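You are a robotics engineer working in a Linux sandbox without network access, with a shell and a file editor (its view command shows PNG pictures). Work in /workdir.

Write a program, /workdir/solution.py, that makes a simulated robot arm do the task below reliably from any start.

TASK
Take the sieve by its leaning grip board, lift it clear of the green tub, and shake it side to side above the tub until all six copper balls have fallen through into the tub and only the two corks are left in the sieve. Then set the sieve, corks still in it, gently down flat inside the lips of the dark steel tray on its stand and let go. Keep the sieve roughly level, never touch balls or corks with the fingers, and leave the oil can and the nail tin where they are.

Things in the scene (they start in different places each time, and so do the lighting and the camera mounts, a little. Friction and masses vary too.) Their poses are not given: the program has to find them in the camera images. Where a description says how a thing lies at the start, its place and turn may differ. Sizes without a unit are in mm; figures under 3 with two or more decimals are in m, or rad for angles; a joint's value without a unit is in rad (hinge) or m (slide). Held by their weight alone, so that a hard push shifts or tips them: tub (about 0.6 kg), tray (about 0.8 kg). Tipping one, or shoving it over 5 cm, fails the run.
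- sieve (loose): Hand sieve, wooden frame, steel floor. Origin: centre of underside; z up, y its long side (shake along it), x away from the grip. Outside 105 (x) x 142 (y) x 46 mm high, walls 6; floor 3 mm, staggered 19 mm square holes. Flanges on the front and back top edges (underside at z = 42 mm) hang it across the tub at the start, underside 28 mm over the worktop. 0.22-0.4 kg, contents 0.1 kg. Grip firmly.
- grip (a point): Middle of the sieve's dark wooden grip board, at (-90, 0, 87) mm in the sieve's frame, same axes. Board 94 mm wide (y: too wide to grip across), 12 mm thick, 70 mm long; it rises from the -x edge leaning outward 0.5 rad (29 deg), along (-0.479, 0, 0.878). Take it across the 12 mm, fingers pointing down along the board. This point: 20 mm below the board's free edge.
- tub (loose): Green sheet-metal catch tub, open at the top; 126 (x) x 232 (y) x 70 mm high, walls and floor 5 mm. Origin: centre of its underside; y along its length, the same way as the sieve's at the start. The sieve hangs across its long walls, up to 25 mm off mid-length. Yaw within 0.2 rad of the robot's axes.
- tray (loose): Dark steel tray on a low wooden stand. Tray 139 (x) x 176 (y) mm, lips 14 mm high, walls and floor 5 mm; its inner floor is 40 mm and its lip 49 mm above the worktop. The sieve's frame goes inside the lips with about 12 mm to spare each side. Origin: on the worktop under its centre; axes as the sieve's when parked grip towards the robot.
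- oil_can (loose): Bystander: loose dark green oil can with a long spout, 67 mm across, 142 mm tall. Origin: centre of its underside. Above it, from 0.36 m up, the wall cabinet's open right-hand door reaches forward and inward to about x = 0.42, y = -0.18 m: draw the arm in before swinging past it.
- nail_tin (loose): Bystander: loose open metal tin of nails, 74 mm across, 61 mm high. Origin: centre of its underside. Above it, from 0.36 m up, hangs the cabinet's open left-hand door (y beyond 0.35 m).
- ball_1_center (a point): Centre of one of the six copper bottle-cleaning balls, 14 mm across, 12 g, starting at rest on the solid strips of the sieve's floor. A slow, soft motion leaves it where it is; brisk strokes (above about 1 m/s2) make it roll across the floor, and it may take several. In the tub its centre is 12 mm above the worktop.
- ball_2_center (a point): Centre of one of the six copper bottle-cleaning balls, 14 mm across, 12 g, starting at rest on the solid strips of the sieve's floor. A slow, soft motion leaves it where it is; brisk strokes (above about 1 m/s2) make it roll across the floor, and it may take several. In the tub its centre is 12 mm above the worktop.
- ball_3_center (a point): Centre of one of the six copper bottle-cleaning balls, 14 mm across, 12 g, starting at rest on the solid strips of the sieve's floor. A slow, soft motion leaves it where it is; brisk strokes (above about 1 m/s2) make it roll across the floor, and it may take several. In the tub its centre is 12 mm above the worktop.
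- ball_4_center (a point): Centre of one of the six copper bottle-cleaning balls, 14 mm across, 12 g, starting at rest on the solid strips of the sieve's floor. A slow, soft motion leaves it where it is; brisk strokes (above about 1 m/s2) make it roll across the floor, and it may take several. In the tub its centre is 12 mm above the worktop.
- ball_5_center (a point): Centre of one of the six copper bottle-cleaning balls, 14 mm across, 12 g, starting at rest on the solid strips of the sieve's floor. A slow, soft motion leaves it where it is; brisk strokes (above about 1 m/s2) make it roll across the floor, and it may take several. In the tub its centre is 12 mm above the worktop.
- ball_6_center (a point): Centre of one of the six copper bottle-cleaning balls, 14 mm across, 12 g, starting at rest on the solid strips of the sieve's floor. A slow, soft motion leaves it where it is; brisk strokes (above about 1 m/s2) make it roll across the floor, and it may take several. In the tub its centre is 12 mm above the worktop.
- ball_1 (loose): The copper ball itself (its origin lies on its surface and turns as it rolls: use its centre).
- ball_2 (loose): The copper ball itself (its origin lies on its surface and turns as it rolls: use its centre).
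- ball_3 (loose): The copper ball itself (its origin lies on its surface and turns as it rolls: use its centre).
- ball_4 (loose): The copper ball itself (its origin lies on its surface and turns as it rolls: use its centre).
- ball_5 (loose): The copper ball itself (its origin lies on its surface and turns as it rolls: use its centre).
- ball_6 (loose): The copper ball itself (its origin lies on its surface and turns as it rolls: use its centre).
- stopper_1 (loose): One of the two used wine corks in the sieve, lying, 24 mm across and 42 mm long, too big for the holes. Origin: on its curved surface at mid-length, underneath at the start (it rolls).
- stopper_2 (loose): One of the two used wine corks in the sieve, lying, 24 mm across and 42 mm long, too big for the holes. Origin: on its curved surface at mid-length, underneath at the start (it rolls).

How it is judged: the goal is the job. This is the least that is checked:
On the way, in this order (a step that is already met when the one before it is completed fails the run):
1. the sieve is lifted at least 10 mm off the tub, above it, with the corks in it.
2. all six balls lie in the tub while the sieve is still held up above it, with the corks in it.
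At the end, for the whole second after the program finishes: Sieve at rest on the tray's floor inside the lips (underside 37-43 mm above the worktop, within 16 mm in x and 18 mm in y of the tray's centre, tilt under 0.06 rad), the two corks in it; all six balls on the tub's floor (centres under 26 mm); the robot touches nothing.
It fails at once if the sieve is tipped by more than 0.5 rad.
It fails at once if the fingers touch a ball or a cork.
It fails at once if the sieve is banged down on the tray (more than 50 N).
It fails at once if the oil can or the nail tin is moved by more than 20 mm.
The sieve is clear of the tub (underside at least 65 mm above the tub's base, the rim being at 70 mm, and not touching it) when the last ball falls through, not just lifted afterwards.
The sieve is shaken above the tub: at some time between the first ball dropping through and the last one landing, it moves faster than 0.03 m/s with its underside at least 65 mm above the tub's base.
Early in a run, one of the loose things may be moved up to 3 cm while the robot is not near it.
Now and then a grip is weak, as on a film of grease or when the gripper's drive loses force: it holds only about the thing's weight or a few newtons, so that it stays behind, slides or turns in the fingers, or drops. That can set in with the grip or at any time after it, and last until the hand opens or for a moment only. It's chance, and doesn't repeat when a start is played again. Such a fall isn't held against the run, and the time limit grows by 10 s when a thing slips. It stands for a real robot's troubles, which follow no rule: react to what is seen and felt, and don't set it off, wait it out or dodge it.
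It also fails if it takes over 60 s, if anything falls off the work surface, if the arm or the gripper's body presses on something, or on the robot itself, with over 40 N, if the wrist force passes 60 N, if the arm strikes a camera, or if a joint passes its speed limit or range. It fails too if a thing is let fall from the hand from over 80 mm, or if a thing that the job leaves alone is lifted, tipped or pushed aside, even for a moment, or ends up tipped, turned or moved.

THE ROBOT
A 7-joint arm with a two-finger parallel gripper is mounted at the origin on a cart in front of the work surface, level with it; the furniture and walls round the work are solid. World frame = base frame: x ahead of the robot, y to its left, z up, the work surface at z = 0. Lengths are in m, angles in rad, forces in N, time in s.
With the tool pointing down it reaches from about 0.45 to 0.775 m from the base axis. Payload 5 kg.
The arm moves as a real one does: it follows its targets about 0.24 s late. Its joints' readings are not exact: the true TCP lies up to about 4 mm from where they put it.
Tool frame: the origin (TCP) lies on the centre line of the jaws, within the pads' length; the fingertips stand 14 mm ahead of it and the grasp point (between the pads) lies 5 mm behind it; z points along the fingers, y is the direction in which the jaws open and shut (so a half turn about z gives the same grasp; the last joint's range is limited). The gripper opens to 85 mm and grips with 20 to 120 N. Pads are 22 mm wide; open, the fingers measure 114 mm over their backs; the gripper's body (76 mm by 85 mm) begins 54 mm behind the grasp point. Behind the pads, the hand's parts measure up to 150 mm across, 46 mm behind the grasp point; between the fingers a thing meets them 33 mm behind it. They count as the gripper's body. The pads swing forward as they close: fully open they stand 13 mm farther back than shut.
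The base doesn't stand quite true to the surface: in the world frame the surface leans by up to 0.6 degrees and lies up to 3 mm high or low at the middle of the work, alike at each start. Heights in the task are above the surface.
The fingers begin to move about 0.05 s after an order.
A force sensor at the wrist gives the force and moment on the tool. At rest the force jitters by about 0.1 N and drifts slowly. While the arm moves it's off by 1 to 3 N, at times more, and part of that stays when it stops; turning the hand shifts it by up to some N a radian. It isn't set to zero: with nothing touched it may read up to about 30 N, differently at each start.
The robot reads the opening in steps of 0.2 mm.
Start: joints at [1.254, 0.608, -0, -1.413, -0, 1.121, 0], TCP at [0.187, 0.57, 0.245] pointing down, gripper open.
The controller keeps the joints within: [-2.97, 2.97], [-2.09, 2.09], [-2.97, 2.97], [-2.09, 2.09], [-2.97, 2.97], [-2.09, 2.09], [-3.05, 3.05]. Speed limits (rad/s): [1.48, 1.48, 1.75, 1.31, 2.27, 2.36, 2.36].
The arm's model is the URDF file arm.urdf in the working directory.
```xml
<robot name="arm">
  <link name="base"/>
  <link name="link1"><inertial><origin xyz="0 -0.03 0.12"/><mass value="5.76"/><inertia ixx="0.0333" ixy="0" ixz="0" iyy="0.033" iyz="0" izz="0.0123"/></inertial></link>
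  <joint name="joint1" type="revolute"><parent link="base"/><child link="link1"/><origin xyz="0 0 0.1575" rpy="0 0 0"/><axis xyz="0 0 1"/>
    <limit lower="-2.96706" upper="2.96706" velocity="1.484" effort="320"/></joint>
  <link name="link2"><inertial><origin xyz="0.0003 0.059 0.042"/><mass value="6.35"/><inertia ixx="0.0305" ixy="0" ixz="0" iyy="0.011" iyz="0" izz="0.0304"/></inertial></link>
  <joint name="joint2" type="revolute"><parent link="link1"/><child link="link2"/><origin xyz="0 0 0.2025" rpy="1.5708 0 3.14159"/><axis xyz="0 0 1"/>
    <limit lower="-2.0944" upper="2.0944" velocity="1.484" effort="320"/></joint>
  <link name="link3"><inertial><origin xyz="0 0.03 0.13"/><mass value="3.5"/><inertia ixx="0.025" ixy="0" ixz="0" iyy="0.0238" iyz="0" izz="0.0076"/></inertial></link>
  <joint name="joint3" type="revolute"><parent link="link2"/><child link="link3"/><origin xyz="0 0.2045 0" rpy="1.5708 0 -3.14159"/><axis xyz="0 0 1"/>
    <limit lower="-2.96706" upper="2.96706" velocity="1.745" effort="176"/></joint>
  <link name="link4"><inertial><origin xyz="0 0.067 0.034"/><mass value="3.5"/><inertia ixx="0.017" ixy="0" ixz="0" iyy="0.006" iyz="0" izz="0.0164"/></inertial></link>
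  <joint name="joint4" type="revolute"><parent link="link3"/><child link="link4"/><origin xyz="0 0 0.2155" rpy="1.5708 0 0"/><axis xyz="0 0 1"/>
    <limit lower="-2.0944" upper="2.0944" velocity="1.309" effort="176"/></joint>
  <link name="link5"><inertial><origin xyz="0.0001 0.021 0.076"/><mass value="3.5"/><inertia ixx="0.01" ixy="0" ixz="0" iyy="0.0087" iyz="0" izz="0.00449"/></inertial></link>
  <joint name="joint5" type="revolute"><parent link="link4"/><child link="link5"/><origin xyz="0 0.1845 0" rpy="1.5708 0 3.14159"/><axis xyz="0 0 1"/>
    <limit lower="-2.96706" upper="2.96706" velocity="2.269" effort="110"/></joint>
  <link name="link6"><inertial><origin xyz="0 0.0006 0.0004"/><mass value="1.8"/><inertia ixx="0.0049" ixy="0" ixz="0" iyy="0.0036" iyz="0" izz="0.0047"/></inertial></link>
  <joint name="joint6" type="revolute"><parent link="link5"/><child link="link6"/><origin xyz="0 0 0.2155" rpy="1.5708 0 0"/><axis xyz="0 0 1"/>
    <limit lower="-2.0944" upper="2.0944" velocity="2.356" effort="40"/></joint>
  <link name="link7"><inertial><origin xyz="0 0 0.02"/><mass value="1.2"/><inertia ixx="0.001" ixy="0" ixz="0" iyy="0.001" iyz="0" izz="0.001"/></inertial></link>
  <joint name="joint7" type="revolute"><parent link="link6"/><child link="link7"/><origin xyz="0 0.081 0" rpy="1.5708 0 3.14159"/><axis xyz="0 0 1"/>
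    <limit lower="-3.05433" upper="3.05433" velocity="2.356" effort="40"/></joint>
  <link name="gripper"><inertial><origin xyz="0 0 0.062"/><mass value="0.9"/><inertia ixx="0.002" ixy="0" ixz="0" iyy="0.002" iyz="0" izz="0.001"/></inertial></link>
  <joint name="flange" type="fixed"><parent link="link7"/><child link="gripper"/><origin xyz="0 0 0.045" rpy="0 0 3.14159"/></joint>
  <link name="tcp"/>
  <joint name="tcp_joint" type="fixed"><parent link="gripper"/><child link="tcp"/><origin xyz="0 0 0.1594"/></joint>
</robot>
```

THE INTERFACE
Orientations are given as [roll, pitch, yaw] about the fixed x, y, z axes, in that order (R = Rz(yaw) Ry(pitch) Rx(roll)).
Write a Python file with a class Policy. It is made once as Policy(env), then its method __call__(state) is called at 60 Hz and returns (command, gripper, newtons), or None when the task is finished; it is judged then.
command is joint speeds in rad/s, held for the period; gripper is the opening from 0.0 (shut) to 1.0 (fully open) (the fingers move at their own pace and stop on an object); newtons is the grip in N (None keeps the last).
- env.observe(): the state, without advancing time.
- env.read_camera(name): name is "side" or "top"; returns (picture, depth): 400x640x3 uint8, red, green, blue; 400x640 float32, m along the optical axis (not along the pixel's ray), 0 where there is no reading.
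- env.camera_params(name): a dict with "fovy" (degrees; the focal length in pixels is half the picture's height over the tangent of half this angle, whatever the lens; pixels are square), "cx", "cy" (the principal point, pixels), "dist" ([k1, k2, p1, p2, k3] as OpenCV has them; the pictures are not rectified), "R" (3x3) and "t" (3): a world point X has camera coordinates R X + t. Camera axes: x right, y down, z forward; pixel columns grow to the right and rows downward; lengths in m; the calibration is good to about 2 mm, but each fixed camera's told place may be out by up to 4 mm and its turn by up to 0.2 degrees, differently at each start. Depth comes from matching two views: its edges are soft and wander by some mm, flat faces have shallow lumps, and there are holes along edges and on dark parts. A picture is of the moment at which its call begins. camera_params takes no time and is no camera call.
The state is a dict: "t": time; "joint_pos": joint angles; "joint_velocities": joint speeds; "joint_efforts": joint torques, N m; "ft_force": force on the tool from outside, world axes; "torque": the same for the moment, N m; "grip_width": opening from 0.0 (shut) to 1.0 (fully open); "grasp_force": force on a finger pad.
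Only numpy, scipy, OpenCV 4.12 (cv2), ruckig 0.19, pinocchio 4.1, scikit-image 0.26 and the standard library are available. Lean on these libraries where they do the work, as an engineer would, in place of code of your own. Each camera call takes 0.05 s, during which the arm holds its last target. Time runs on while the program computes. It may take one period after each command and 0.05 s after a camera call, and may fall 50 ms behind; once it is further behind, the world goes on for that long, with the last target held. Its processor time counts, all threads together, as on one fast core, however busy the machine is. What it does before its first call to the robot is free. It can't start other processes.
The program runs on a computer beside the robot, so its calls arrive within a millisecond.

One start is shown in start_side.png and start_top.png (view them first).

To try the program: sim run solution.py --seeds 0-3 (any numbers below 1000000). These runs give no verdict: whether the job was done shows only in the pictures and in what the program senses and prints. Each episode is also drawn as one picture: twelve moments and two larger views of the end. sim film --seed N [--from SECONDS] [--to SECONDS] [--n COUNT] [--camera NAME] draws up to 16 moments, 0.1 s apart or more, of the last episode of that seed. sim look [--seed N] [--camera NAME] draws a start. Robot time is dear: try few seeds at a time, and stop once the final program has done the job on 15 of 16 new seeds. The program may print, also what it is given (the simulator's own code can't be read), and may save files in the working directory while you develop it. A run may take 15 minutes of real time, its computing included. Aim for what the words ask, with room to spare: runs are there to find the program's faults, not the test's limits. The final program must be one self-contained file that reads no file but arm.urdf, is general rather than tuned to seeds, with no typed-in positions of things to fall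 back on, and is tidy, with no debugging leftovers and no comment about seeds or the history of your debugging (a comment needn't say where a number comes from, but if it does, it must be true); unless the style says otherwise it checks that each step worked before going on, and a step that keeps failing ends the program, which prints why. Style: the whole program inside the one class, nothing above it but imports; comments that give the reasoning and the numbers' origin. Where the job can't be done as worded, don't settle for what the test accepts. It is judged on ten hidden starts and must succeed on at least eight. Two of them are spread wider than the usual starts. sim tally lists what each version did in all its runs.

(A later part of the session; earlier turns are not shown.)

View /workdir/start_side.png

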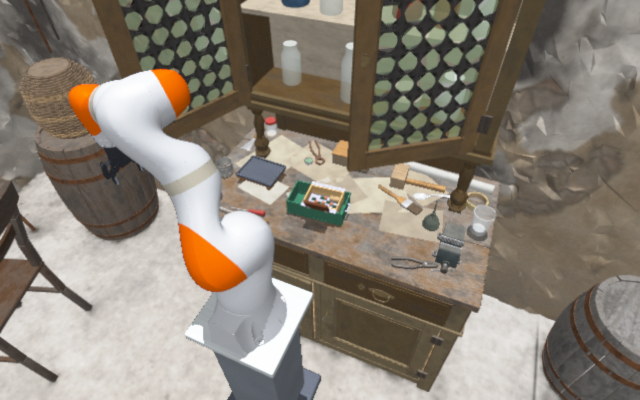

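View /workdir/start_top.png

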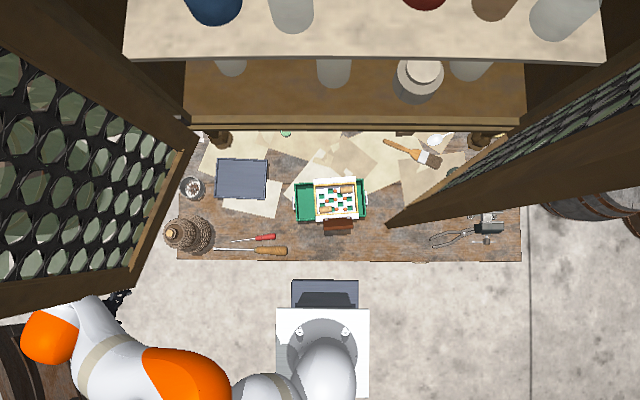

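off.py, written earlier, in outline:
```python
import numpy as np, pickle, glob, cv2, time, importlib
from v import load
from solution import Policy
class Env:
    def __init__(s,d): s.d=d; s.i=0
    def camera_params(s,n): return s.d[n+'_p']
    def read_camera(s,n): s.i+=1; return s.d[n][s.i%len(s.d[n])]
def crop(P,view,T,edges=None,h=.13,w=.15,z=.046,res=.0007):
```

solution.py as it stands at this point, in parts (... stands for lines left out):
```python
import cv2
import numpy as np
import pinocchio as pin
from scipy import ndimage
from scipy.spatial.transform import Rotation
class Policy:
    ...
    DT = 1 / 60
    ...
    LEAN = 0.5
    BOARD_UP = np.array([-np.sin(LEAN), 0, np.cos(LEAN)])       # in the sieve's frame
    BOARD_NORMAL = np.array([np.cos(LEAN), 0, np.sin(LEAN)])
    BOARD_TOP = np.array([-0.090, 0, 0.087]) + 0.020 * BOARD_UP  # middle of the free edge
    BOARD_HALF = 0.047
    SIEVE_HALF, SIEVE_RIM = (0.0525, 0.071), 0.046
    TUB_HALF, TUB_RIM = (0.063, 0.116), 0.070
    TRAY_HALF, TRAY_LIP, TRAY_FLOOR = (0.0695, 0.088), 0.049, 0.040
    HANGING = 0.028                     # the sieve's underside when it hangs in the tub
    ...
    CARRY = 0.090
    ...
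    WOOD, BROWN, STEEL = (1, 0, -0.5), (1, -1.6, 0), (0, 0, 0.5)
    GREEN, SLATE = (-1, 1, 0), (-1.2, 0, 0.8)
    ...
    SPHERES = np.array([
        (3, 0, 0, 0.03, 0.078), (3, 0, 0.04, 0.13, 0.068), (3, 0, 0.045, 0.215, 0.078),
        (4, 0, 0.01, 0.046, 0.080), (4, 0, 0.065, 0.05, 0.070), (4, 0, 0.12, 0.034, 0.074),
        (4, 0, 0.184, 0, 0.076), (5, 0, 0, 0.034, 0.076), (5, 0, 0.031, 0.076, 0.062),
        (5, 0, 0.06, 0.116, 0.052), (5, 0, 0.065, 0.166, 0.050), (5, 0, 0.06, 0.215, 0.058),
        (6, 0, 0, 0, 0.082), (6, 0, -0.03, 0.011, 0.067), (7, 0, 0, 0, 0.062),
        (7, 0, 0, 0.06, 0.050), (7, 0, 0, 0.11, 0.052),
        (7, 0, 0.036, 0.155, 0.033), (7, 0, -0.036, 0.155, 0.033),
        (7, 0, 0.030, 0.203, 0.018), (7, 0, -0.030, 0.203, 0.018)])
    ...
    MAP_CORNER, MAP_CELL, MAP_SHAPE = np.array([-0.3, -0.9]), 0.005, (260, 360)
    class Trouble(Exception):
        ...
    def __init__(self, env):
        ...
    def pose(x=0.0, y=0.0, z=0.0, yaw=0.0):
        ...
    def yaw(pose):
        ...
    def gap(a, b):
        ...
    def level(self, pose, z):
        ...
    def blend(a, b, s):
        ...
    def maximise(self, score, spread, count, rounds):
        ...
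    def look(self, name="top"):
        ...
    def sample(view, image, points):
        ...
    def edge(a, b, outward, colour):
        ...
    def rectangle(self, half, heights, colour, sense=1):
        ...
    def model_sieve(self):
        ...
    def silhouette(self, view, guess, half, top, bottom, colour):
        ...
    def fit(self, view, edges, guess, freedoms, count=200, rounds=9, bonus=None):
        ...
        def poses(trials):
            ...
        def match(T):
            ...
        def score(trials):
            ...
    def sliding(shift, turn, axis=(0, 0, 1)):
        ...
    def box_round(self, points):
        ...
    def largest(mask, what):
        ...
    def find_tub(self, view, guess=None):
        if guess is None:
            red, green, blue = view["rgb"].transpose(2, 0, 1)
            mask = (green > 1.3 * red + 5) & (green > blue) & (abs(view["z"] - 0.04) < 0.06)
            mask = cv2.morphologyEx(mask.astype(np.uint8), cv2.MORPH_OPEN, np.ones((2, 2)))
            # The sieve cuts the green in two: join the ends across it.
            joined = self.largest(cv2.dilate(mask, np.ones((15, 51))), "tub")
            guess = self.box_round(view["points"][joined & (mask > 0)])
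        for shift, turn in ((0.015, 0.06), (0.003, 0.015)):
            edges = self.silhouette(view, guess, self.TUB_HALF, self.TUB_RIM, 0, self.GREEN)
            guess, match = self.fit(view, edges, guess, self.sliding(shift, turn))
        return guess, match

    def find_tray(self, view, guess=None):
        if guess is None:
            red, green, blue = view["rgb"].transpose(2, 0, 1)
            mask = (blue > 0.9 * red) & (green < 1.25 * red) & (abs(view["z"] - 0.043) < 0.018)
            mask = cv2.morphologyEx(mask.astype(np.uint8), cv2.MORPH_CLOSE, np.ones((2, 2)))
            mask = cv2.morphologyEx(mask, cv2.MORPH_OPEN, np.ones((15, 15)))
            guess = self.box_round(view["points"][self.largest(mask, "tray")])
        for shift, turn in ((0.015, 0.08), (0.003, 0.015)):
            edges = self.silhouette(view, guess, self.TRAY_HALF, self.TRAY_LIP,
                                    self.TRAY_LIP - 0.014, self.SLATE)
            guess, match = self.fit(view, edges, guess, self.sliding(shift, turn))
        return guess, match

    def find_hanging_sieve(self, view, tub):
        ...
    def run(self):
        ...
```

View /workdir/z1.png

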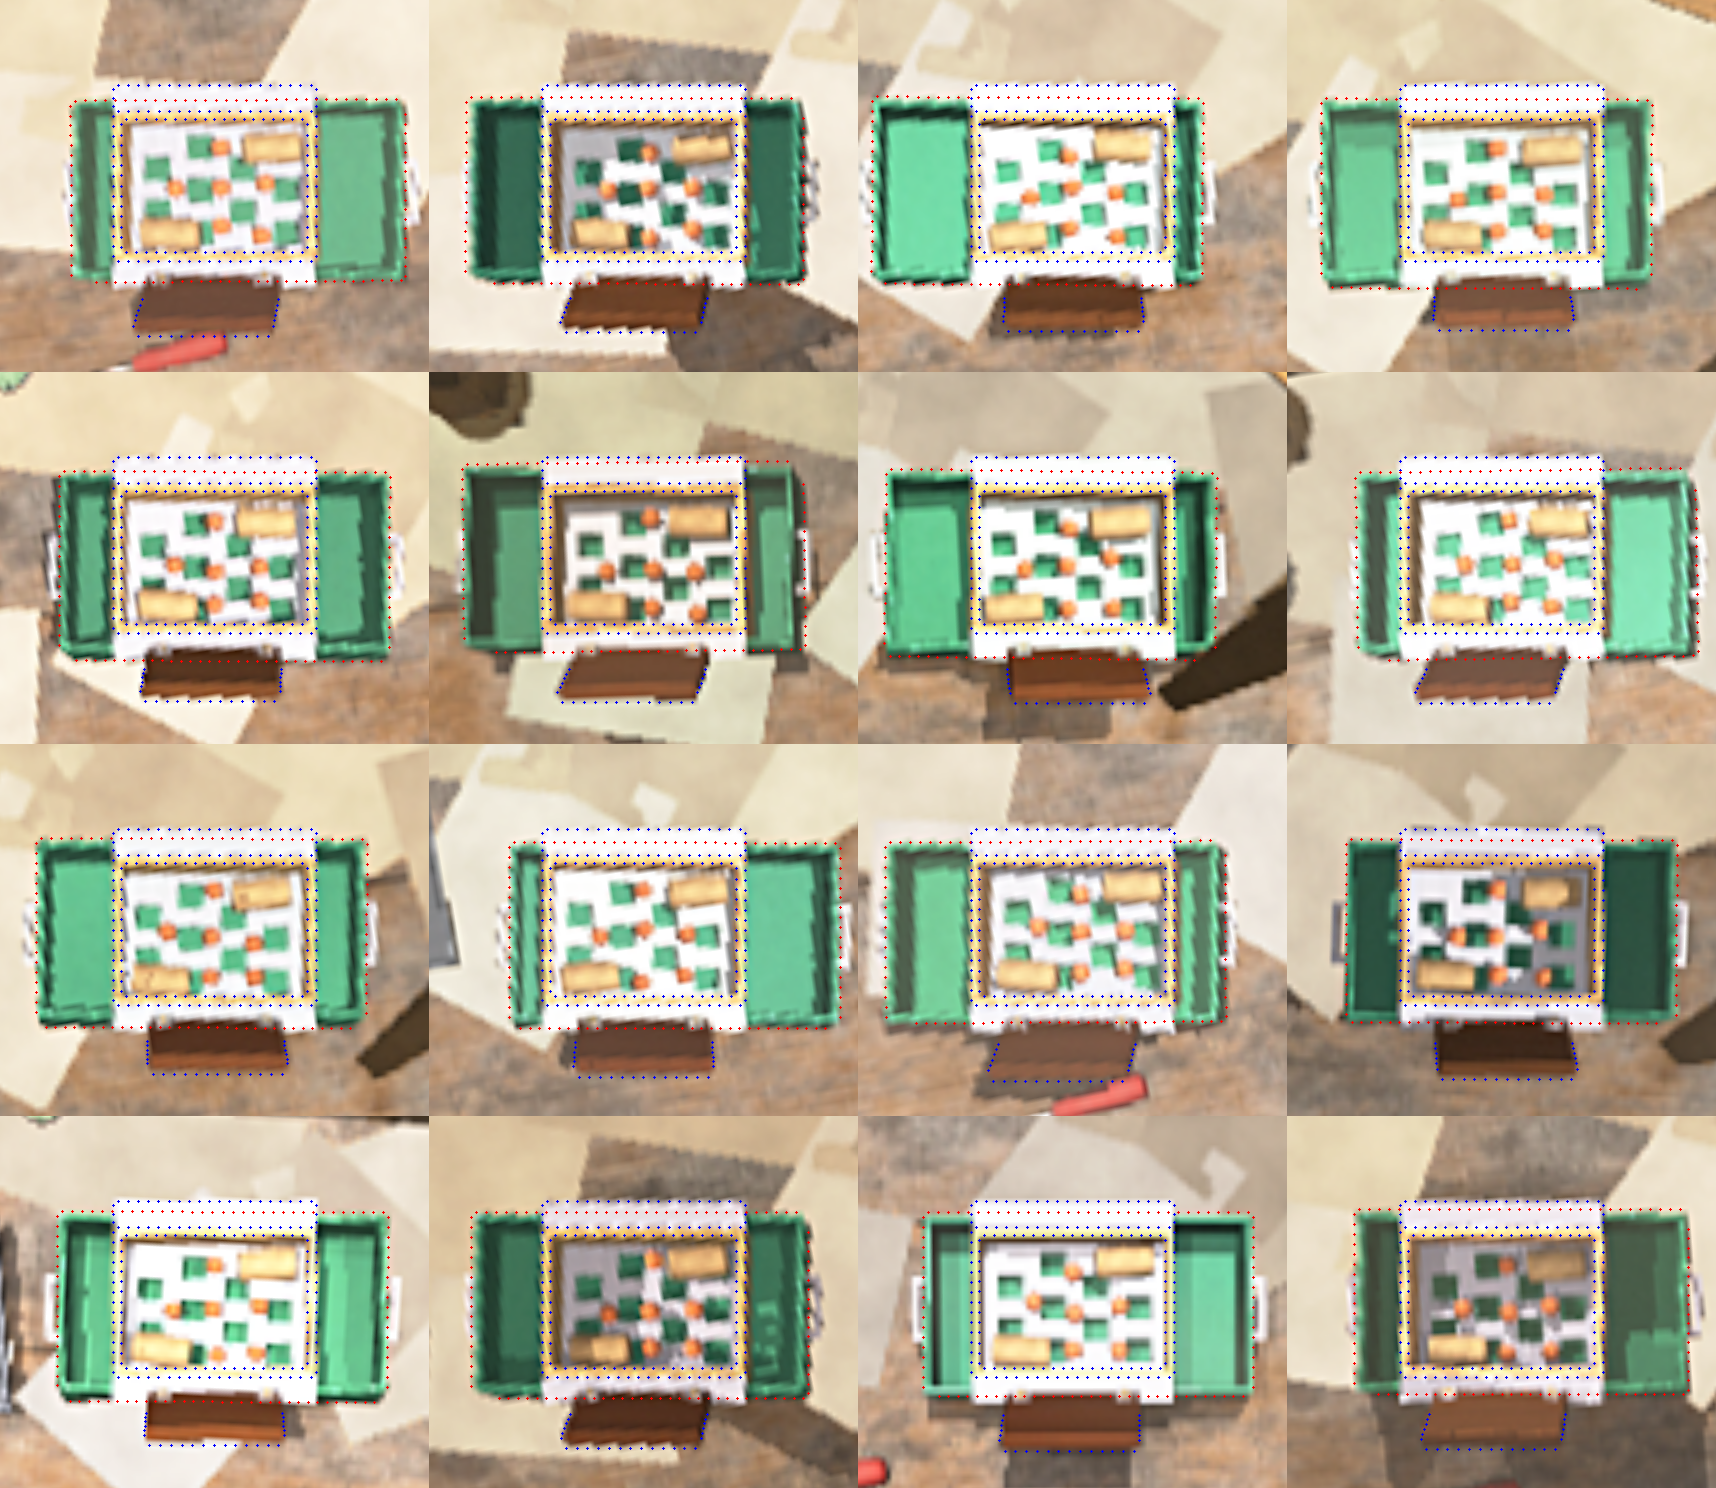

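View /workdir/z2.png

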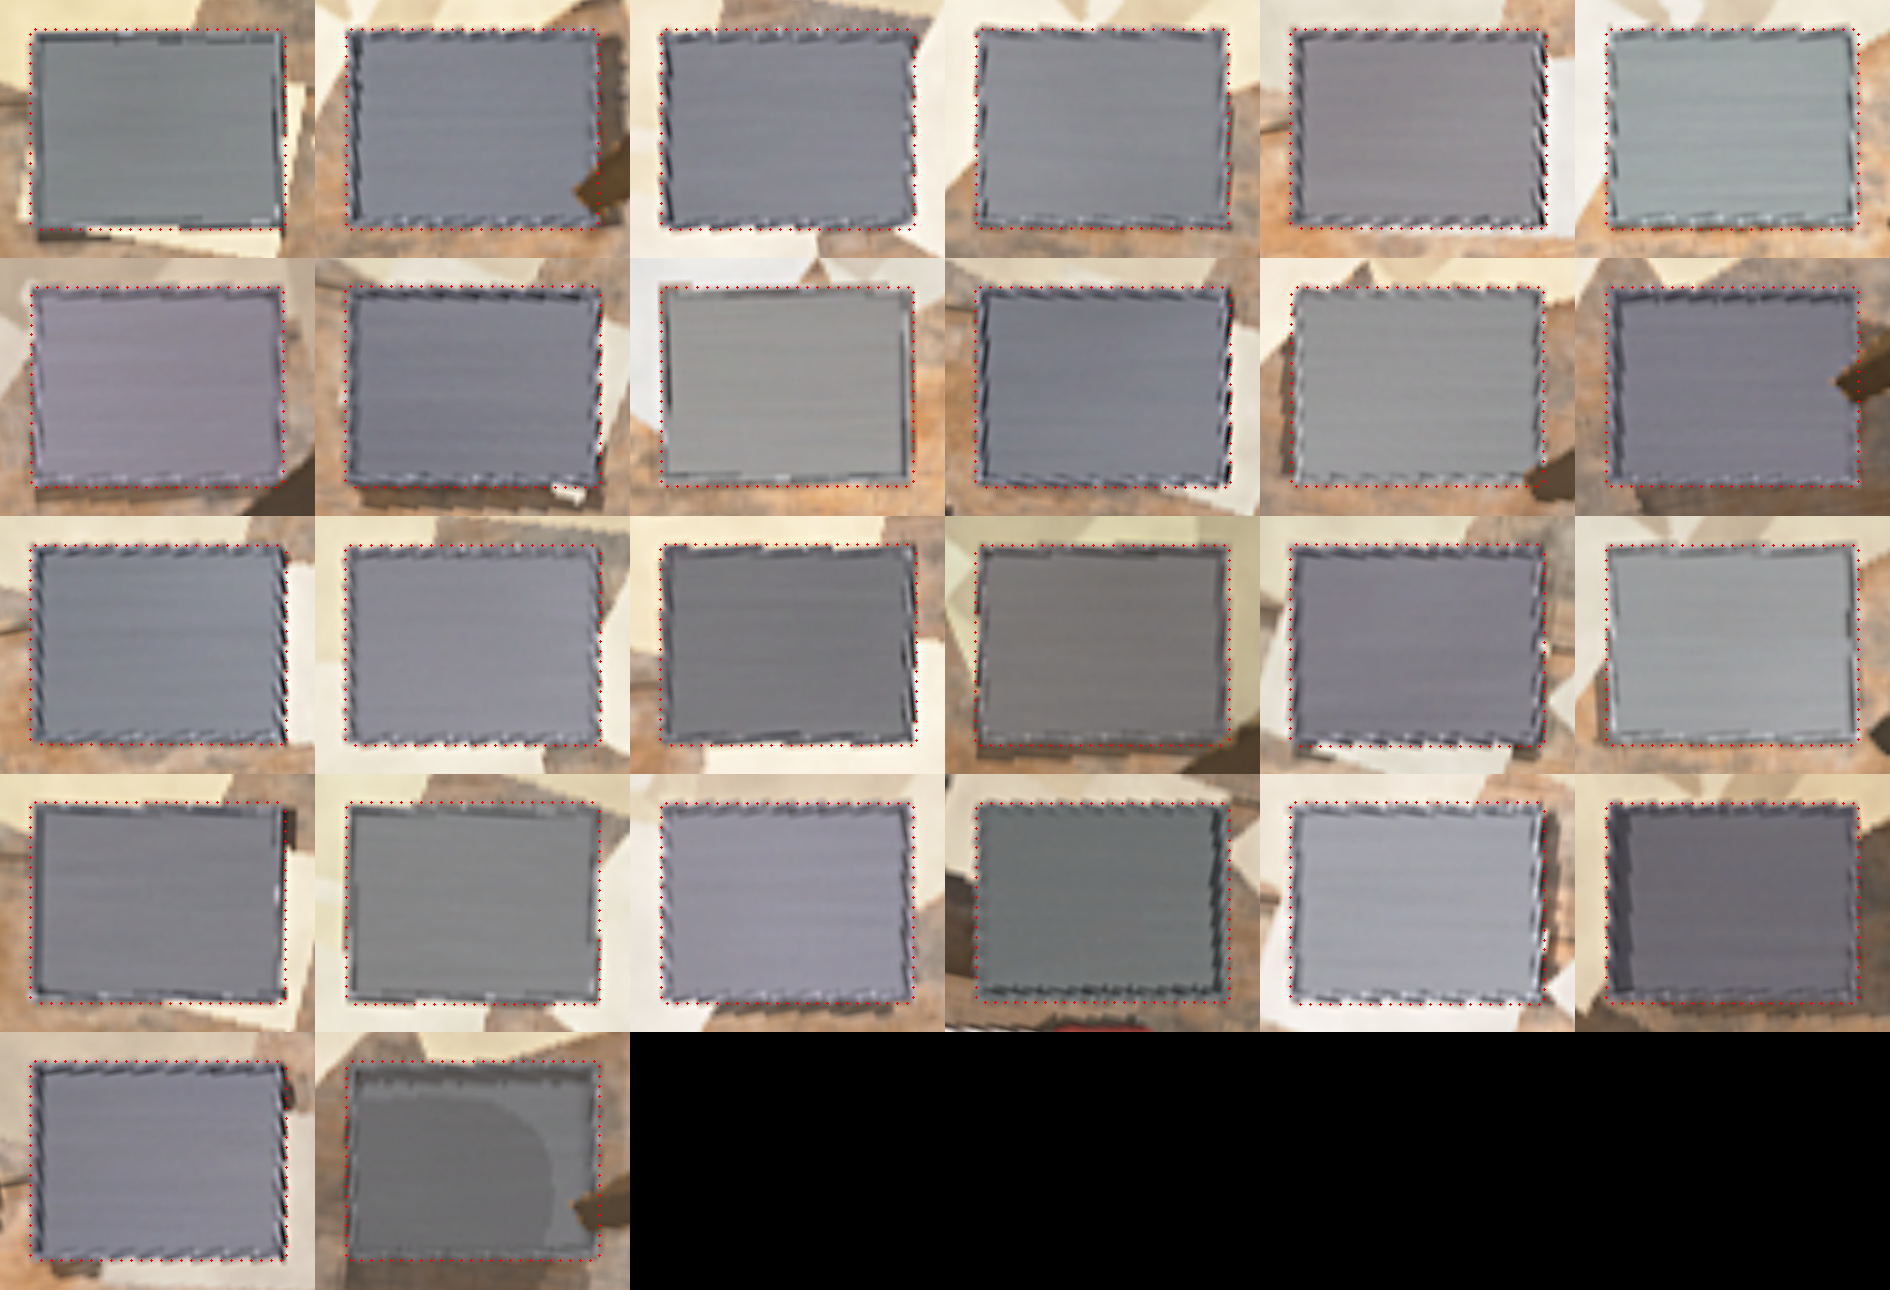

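```bash
cd /workdir; python3 - <<'E'
s=open('part1.py').read()
s=s.replace("""        for shift, turn in ((0.015, 0.06), (0.003, 0.015)):
            edges = self.silhouette(view, guess, self.TUB_HALF, self.TUB_RIM, 0, self.GREEN)
""","""        heights = [self.TUB_RIM] * 4
        rim = np.vstack([self.rectangle(self.TUB_HALF, heights, self.GREEN),
                         self.rectangle(np.subtract(self.TUB_HALF, 0.005), heights, self.GREEN, -1)])
        for shift, turn in ((0.012, 0.06), (0.004, 0.02)):
            outline = self.silhouette(view, guess, self.TUB_HALF, self.TUB_RIM, 0, self.GREEN)
            edges = np.vstack([rim, outline])
            edges = edges[abs(edges[:, 0, 1]) > 0.045]      # the sieve hides the middle
""")
s=s.replace("""            mask = (blue > 0.9 * red) & (green < 1.25 * red) & (abs(view["z"] - 0.043) < 0.018)
""","""            grey = (blue > 0.75 * red) & (green < 1.25 * red) & (red < 215)
            mask = grey & (abs(view["z"] - 0.043) < 0.018) & (view["points"][..., 0] > 0.3)
""")
open('part1.py','w').write(s)
E
cat > part2.py <<'E'
    # ------------------------------------------------------------------ kinematics

    def frames(self, q):
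        """The seven joint frames, (n, 7, 4, 4), of n postures at once."""
        spin = np.tile(np.eye(4), (len(q), 7, 1, 1))
        spin[..., 0, 0] = spin[..., 1, 1] = np.cos(q)
        spin[..., 1, 0] = np.sin(q)
        spin[..., 0, 1] = -spin[..., 1, 0]
        out = np.array(self.links) @ spin
        for j in range(1, 7):
            out[:, j] = out[:, j - 1] @ out[:, j]
        return out

    def tcp(self, q):
        return self.frames(q[None])[0, 6] @ self.tool

    def solve(self, tcp, swivel):
        """Closed-form postures for n tool poses, the elbow swung by swivel from straight up.

        Shoulder and wrist are ball joints, so the elbow lies on a circle round the line
        between them. A wrist too near or too far gives a joint 4 that posture_cost rejects.
        """
        a, b = self.upper_arm, self.forearm
        reach = tcp[:, :3, 3] - self.hand * tcp[:, :3, 2] - self.shoulder
        d = np.linalg.norm(reach, axis=1, keepdims=True)
        axis = reach / d
        d = np.clip(d, 0.1, a + b - 1e-4)
        side = np.cross([0, 0, 1.0], axis)
        side /= np.linalg.norm(side, axis=1, keepdims=True)
        along = (a * a - b * b + d * d) / (2 * d)
        swivel = np.reshape(swivel, (-1, 1))
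        out = np.cos(swivel) * np.cross(axis, side) + np.sin(swivel) * side
        elbow = along * axis + np.sqrt(a * a - along * along) * out
        q = np.zeros((len(tcp), 7))
        q[:, 0] = np.arctan2(elbow[:, 1], elbow[:, 0])
        q[:, 1] = np.arccos(elbow[:, 2] / a)
        fore = Rotation.from_euler("ZY", q[:, :2]).inv().apply(d * axis - elbow)
        q[:, 2] = np.arctan2(fore[:, 1], fore[:, 0])
        q[:, 3] = -np.arccos(np.clip(fore[:, 2] / b, -1, 1))
        # With the wrist at zero the hand points along the forearm; what remains is a z-y-z
        # turn, in the frame of joint 7 at zero.
        straight = self.frames(q)[:, 6, :3, :3]
        w = straight.mT @ tcp[:, :3, :3] @ self.tool[:3, :3].T
        q[:, 4] = np.arctan2(w[:, 1, 2], w[:, 0, 2])
        q[:, 5] = np.arccos(np.clip(w[:, 2, 2], -1, 1))
        q[:, 6] = np.arctan2(w[:, 2, 1], -w[:, 2, 0])
        return q

    def spheres(self, q):
        frames = self.frames(q)[:, self.SPHERES[:, 0].astype(int) - 1]
        return np.einsum("nsij,sj->nsi", frames[..., :3, :3], self.SPHERES[:, 1:4]) + frames[..., :3, 3]

    # ------------------------------------------------------------------ planning

    def map_room(self, views):
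        """Plan-view distance maps of what hangs overhead and what stands on the worktop."""
        points = np.vstack([view["points"].reshape(-1, 3) for view in views])
        points = points[(points[:, 2] > 0.03) & (points[:, 2] < 0.9) & (points[:, 0] > 0.15)]
        points = points[(points[:, 0] < 0.8) & (abs(points[:, 1]) < 0.85)]
        for centre, radius in zip(self.spheres(self.target[None])[0], self.SPHERES[:, 4]):
            points = points[np.linalg.norm(points - centre, axis=1) > radius + 0.04]    # the arm
        for thing, half in ((self.tub, self.TUB_HALF), (self.tray, self.TRAY_HALF)):
            local = (points - thing[:3, 3]) @ thing[:3, :3]
            ours = (abs(local[:, :2]) < np.add(half, (0.07, 0.04))).all(1) & (local[:, 2] < 0.2)
            points = points[~ours]
        # Each layer: heights of its points, the points per 15 mm square that tell a surface
        # from stray depth readings, and the heights between which it counts as solid. Doors
        # hang from 0.36 m; low things count as tall as the oil can, whose spout gives no depth.
        self.layers = []
        for low, high, least, solid in ((0.38, 0.9, 40, (0.355, 2.0)), (0.16, 0.27, 15, (0, 0.31)),
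                                        (0.035, 0.16, 12, (0, 0.16))):
            layer = points[(points[:, 2] > low) & (points[:, 2] < high)]
            cells = np.rint((layer[:, :2] - self.MAP_CORNER) / self.MAP_CELL).astype(int)
            count = np.zeros(self.MAP_SHAPE, np.float32)
            np.add.at(count, tuple(cells.T), 1)
            filled = (cv2.boxFilter(count, -1, (3, 3), normalize=False) >= least) & (count >= least / 9)
            self.layers.append((ndimage.distance_transform_edt(~filled) * self.MAP_CELL, solid))

    def clearance(self, q, sieve=None):
        """The least gap between the arm and its surroundings, for each of n postures."""
        centres = self.spheres(q)
        z, radii = centres[..., 2], self.SPHERES[:, 4]
        cells = np.rint((centres[..., :2] - self.MAP_CORNER) / self.MAP_CELL).astype(int)
        cells = np.clip(cells, 0, np.subtract(self.MAP_SHAPE, 1))
        gaps = [z - 0.02]               # the worktop and the flat tools lying on it
        for distance, (bottom, top) in self.layers:
            gaps.append(np.hypot(distance[cells[..., 0], cells[..., 1]],
                                 np.maximum(0, np.maximum(bottom - z, z - top))))
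        # From the wrist on, the arm can also meet its own base, the tub, the tray and the sieve.
        column = np.hypot(np.hypot(centres[..., 0], centres[..., 1]), np.maximum(0, z - 0.4)) - 0.14
        gaps.append(np.where(self.SPHERES[:, 0] >= 6, column, 1))
        boxes = [(self.tub, (0, 0, 0), (*self.TUB_HALF, self.TUB_RIM)),
                 (self.tray, (0, 0, 0), (*self.TRAY_HALF, self.TRAY_LIP))]
        if sieve is not None:
            boxes.append((sieve, (-0.085, 0, 0), (0.02, self.BOARD_HALF, 0.105)))
        for thing, middle, half in boxes:
            local = (centres - thing[:3, 3]) @ thing[:3, :3] - middle
            gaps.append(np.linalg.norm(np.maximum(abs(local) - half, 0), axis=-1))
        return (np.min(gaps, 0) - radii).min(1)

    def posture_cost(self, q, sieve=None):
        """Zero with 40 mm and 0.09 rad to spare; 1 at 10 mm, or 0.015 rad short of a limit."""
        spare = (self.q_max - abs(q)).min(1)
        spare = np.minimum(spare, q[:, 5] - 0.15)       # joint 6 near zero is singular
        tight = np.maximum((0.04 - self.clearance(q, sieve)) / 0.03, (0.09 - spare) / 0.075)
        return np.maximum(tight, 0) ** 2

    def grasp(self, slant, flip):
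        """The tool's pose in the sieve's frame, and the pose from which it moves in.

        Straight down the board, the wrist often comes nearer to the shoulder than the 0.41 m
        at which the elbow is folded to its limit. The hand is then slanted within the board's
        plane, which keeps the pads flat on it, and moves toward the near corner, so that the
        corner stays 24 mm behind the grasp point where the palm allows 33.
        """
        depth = 0.017
        room = (0.024 - depth * np.cos(slant)) / max(abs(np.sin(slant)), 1e-6)
        aside = np.sign(slant) * max(self.BOARD_HALF - room, 0)
        back = np.cos(slant) * self.BOARD_UP + np.array([0, np.sin(slant), 0])
        jaw = flip * self.BOARD_NORMAL
        hold = np.eye(4)
        hold[:3, :3] = np.column_stack([np.cross(jaw, -back), jaw, -back])
        hold[:3, 3] = self.BOARD_TOP - depth * self.BOARD_UP + (0, aside, 0) - 0.005 * back
        ready = hold.copy()
        ready[:3, 3] += 0.055 * back + 0.030 * self.BOARD_UP
        return hold, ready

    def carry_path(self, start, end, bow, s):
        """Sieve poses from start to end, bowed away from the robot to unfold the elbow."""
        path = self.blend(start, end, s)
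        path[:, 0, 3] += bow * np.sin(np.pi * np.asarray(s))
        return path

    def plan_carry(self, start, end, hold, swivel_from, swivel_to):
        """The least bow that gets the sieve across, and the cost of that way."""
        s = np.linspace(0, 1, 11)
        options = []
        for bow in np.arange(0, 0.11, 0.02):
            path = self.carry_path(start, end, bow, s)
            # Beyond x = 0.64 m the sieve's far flange would pass under the cabinet.
            if bow == 0 or path[:, 0, 3].max() < 0.64:
                q = self.solve(path @ hold, swivel_from + s * (swivel_to - swivel_from))
                jump = abs(np.diff(q, axis=0)).max() > 0.6
                options.append((self.posture_cost(q).max() + 10 * jump + bow, bow))
        return min(options)

    def plan_swivel(self, tcps):
        """The one elbow swivel that best suits all the tool poses: (cost, swivel)."""
        swivels = np.linspace(-1.2, 1.2, 17)
        q = self.solve(np.tile(tcps, (len(swivels), 1, 1)), np.repeat(swivels, len(tcps)))
        cost = self.posture_cost(q).reshape(len(swivels), -1).max(1) + 0.1 * swivels ** 2
        cost += 10 * (np.ptp(q.reshape(len(swivels), -1, 7), axis=1).max(1) > 1.5)
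        return cost.min(), swivels[cost.argmin()]

    def plan_grasp(self, sieve):
        """The least slanted grasp that serves for the whole of the remaining job."""
        over_tub, over_tray = self.level(self.tub, self.CARRY), self.level(self.tray, self.CARRY)
        lifted = self.level(sieve, max(self.CARRY, sieve[2, 3]))
        parked = self.level(self.tray, self.TRAY_FLOOR)
        here = [sieve, lifted]
        if not self.sifted:
            here += [over_tub @ self.pose(x, y) for x, y in ((-0.006, -0.035), (-0.006, 0.035))]
        plans = []
        for slant in np.radians(np.arange(-80, 81, 10)):
            # Of the two half-turns of the hand, take the one with joint 7 nearer mid-range.
            hold, ready = min((self.grasp(slant, flip) for flip in (1, -1)),
                              key=lambda g: abs(self.solve((sieve @ g[0])[None], 0.0)[0, 6]))
            pick_cost, pick = self.plan_swivel(np.array([sieve @ ready] + [T @ hold for T in here]))
            park_cost, park = self.plan_swivel(np.array([over_tray @ hold, parked @ hold, parked @ ready]))
            cost = max(pick_cost, park_cost)
            if cost < 5:
                start = lifted if self.sifted else over_tub
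                cost = max(cost, self.plan_carry(start, over_tray, hold, pick, park)[0])
            plans.append((cost + 0.3 * abs(slant), cost, slant, hold, ready, pick))
        self.dbg = plans
        _, cost, slant, hold, ready, swivel = min(plans, key=lambda plan: plan[0])
        if cost > 1.5:
            raise self.Trouble("no grasp reaches both the sieve and the tray")
        return hold, ready, swivel

    def plan_swing(self, goal, sieve):
        """A joint-space curve to goal that keeps clear: a cubic with two free control points."""
        s = np.linspace(0, 1, 28)[:, None]
        basis = np.hstack([(1 - s) ** 3, 3 * s * (1 - s) ** 2, 3 * s * s * (1 - s), s ** 3])
        straight = np.linspace(self.target, goal, 4)
        # The ends cannot be changed, so they set the standard near them.
        ends = self.posture_cost(straight[[0, 3]], sieve)
        allowed = np.maximum(ends[0] * (1 - s[:, 0]) ** 4, ends[1] * s[:, 0] ** 4)

        def controls(trials):
            return straight + np.pad(trials.reshape(-1, 2, 7), ((0, 0), (1, 1), (0, 0)))

        def excess(q):
            cost = self.posture_cost(q.reshape(-1, 7), sieve).reshape(len(q), -1)
            return np.maximum(cost - allowed, 0).max(1)

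        def score(trials):
            q = basis @ controls(trials)
            return -3 * excess(q) - 0.15 * np.linalg.norm(np.diff(q, axis=1) / self.v_max, axis=2).sum(1)

        best = np.zeros(14)
        for _ in range(5):
            if excess(basis @ controls(best))[0] < 0.15:
                break
            best = best + self.maximise(lambda t: score(best + t), np.full(14, 0.3), 72, 5)[0]
        if excess(basis @ controls(best))[0] > 1:
            raise self.Trouble("no clear way to the sieve")
        self.dbg2 = basis @ controls(best)[0]
        return controls(best)[0]

E
cat > part3.py <<'E'
    def run(self):
        yield
E
cat > off2.py <<'E'
from off import *
import sys
np.set_printoptions(linewidth=200,suppress=True,precision=2)
ims=[]
for i,d in enumerate(load()):
    P=Policy(Env(d)); P.target=d['st']['joint_pos']; P.sifted=False
    v=P.look(); w=P.look('side'); P.tub,m=P.find_tub(v); P.tray,_=P.find_tray(v); sv,_=P.find_hanging_sieve(v,P.tub)
    rel=np.linalg.inv(P.tub)@sv
    t0=time.time(); P.map_room([v,w]); t1=time.time()
    ims.append(np.dstack([(l[0]==0)*255 for l in P.layers]).astype(np.uint8)[::-1,::-1][:180])
    print(i,P.tub[:2,3],P.tray[:2,3],'rel %.1f %.0f m %.2f'%(rel[0,3]*1e3,P.yaw(rel)*1e3,m),end=' ')
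    try:
        hold,ready,sw=P.plan_grasp(sv); t2=time.time()
        q=P.solve((sv@ready)[None],sw)[0]; assert P.gap(P.tcp(q),sv@ready)[0]<1e-4 and P.gap(P.tcp(q),sv@ready)[1]<1e-3,P.gap(P.tcp(q),sv@ready)
        P.plan_swing(q,sv); t3=time.time()
        b=min(P.dbg,key=lambda p:p[0])
        print('slant %.0f cost %.2f sw %.2f'%(np.degrees(b[2]),b[1],sw),q,'swing clr %.3f'%P.clearance(P.dbg2,sv).min(),np.diff([t0,t1,t2,t3]))
    except P.Trouble as e: print(e)
    print('     ',np.minimum(99,np.array([p[1] for p in P.dbg])).round(1))
sheet(ims[:12],3,'z1.png')
E
cat part[123].py > solution.py; OMP_NUM_THREADS=1 python3 off2.py
```

```text
0 [0.59 0.  ] [0.55 0.25] rel -1.5 1 m 0.58 no grasp reaches both the sieve and the tray
      [ 9.2  4.1 10.2 18.3 24.5 26.1 21.9 11.9 17.1 20.1 18.  13.9 16.5 11.6 11.6  9.5  8.5]
1 [0.61 0.19] [ 0.5  -0.14] rel 1.0 -4 m 0.51 no grasp reaches both the sieve and the tray
      [ 5.2  1.5  4.4 10.  14.4 15.3 17.6 31.1 39.  40.6 33.7 23.1 16.5 12.2 11.6 11.2 15. ]
2 [ 0.61 -0.09] [0.59 0.16] rel -1.2 6 m 0.55 no grasp reaches both the sieve and the tray
      [ 2.6  5.6  5.1 11.7 17.9 20.9 19.1 11.5  9.9 13.3 13.1  9.1 16.5 13.9  9.4  9.2 12.6]
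3 [0.58 0.18] [ 0.52 -0.09] rel 2.4 1 m 0.48 no grasp reaches both the sieve and the tray
      [ 6.7  4.5 12.3 20.5 25.7 25.6 19.6 18.5 30.8 40.7 44.4 39.1 28.9 17.4 11.6  9.5 15. ]
4 [0.51 0.03] [0.55 0.29] rel 2.3 3 m 0.64 no grasp reaches both the sieve and the tray
      [ 4.3 12.8 22.2 28.7 29.3 32.2 42.5 46.2 41.  29.9 18.  13.9 11.6 13.7 14.5 16.5 45.1]
5 [0.56 0.26] [ 0.51 -0.11] rel 0.2 -5 m 0.56 no grasp reaches both the sieve and the tray
      [ 2.3  9.4 18.3 25.  26.6 21.9 19.6 32.5 39.1 39.2 31.  20.2 13.9 13.8 14.4  9.5 41.8]
6 [0.56 0.08] [ 0.55 -0.16] rel -1.5 1 m 0.58 slant -70 cost 0.94 sw -0.30 [-0.92  0.95  0.36 -1.89  0.88  1.21 -0.06] swing clr -0.028 [0.15 0.05 0.52]
      [ 5.1  0.9  3.9  5.8 10.9 19.5 27.2 30.  26.2 25.2 25.8 20.5 12.9  7.9 16.5 16.5 16.5]
7 [ 0.61 -0.11] [0.53 0.25] rel 0.3 7 m 0.53 no grasp reaches both the sieve and the tray
      [15.2  5.5  6.4  7.3 14.6 21.  23.9 20.4 13.6 11.7 15.1 13.3 11.4 14.   9.4 10.5 10. ]
8 [0.55 0.23] [ 0.49 -0.05] rel 0.6 0 m 0.56 no grasp reaches both the sieve and the tray
      [ 5.6  2.6  4.6  5.  11.8 18.4 31.6 47.4 54.8 53.6 42.  28.1 15.3 13.6 14.7 13.9 11.6]
9 [ 0.59 -0.02] [0.53 0.28] rel 0.4 3 m 0.59 no grasp reaches both the sieve and the tray
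      [ 8.4  3.9  5.7  9.  15.5 19.9 20.  16.4 16.6 12.8  5.8  8.7 16.5 11.6  9.5  9.5  9.5]
10 [0.5  0.13] [ 0.5  -0.12] rel 2.5 -4 m 0.58 no grasp reaches both the sieve and the tray
      [ 5.8 13.  23.6 38.1 50.7 57.1 53.9 38.9 31.3 46.3 58.1 57.7 48.6 35.  20.8 16.5 16.5]
11 [0.57 0.16] [ 0.45 -0.14] rel 1.5 -1 m 0.47 no grasp reaches both the sieve and the tray
      [ 2.3  4.2 12.3 21.9 29.7 32.6 28.6 48.9 62.7 68.3 61.5 47.3 31.5 17.4 12.7 10.1 12.4]
12 [ 0.55 -0.04] [0.55 0.3 ] rel 1.8 1 m 0.60 no grasp reaches both the sieve and the tray
      [ 4.3 12.9 22.5 29.2 30.  24.3 20.1 28.8 30.9 26.9 17.  12.5 10.6 13.7 13.8 10.2 44.8]
13 [ 0.59 -0.07] [0.6  0.18] rel 2.3 -1 m 0.58 no grasp reaches both the sieve and the tray
      [ 5.4  3.3  8.  14.5 18.8 18.7 14.  12.4 15.7 15.  10.  16.5 16.5 10.5 11.6 11.4 15. ]
14 [0.58 0.01] [0.59 0.28] rel 2.8 1 m 0.58 no grasp reaches both the sieve and the tray
      [ 5.   2.2  6.5 11.9 14.9 16.  21.2 21.5 16.8  9.6 13.6 15.2  9.4 11.6 15.  10.3 30.6]
15 [0.6  0.25] [ 0.55 -0.19] rel -1.5 -1 m 0.44 no grasp reaches both the sieve and the tray
      [10.7  6.2  5.8  7.9 12.6 14.5 12.2  5.8 10.8 19.7 27.2 27.5 22.5 14.5 11.6  8.8  8. ]
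16 [ 0.54 -0.14] [0.56 0.23] rel 2.3 7 m 0.52 no grasp reaches both the sieve and the tray
      [ 5.8  5.6  5.7  8.5  7.6 12.9 16.  15.  23.9 30.  30.3 24.  15.2 14.  11.6 11.6 11.6]
17 [0.59 0.18] [ 0.51 -0.11] rel 2.0 -4 m 0.52 no grasp reaches both the sieve and the tray
      [ 5.6  1.9  7.7 14.4 19.1 19.5 14.8 27.8 37.4 41.5 37.3 27.6 16.7 12.2 11.6 11.2 15. ]
18 [ 0.56 -0.1 ] [0.54 0.26] rel -0.7 2 m 0.56 no grasp reaches both the sieve and the tray
      [ 6.2  1.9  6.8 14.2 20.6 23.4 20.9 21.8 25.7 24.3 16.8 12.5 16.5 11.6 10.2  9.5  9.5]
19 [ 0.52 -0.07] [0.59 0.17] rel 1.9 1 m 0.58 no grasp reaches both the sieve and the tray
      [ 2.   3.5  5.8  5.9 11.1 21.2 32.5 41.1 40.9 33.7 22.4 14.6 10.7 16.5 16.5 14.7  9.5]
20 [0.52 0.21] [ 0.57 -0.08] rel 1.1 -2 m 0.57 no grasp reaches both the sieve and the tray
      [ 6.1 15.1 28.6 42.  51.2 52.  43.4 25.9 21.1 18.  10.3 15.2 16.5 12.7 11.6 11.6 11.6]
21 [ 0.51 -0.11] [0.48 0.21] rel 0.6 0 m 0.54 no grasp reaches both the sieve and the tray
      [ 5.6  2.9  3.9 11.9 22.6 33.5 41.2 41.5 37.9 45.  43.7 34.8 23.  14.9  7.6  5.   9.4]
22 [ 0.61 -0.01] [0.59 0.23] rel 0.4 3 m 0.60 no grasp reaches both the sieve and the tray
      [15.  11.5  5.6 12.  16.5 15.2 10.5  8.8 12.  12.   8.1  6.1 14.4 14.7 11.6 11.6 10.5]
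23 [0.57 0.17] [ 0.52 -0.09] rel 0.7 1 m 0.52 no grasp reaches both the sieve and the tray
      [ 4.5  2.7  9.8 18.6 26.1 29.1 25.9 34.  40.1 39.4 30.5 19.4 16.5 15.2 15.2 10.2 11.7]
24 [0.51 0.02] [0.57 0.3 ] rel 2.1 -5 m 0.64 no grasp reaches both the sieve and the tray
      [ 2.9  9.  17.  22.8 23.5 23.1 35.7 45.8 46.5 39.5 26.4 17.9 11.6 15.  13.9 15.8 43.1]
25 [0.53 0.15] [ 0.46 -0.14] rel -0.8 4 m 0.50 no grasp reaches both the sieve and the tray
      [ 4.7  3.8  9.7 20.  30.8 38.6 40.1 32.1 38.8 57.1 72.6 73.5 63.5 47.6 30.6 16.5 16.5]
```

View /workdir/z1.png

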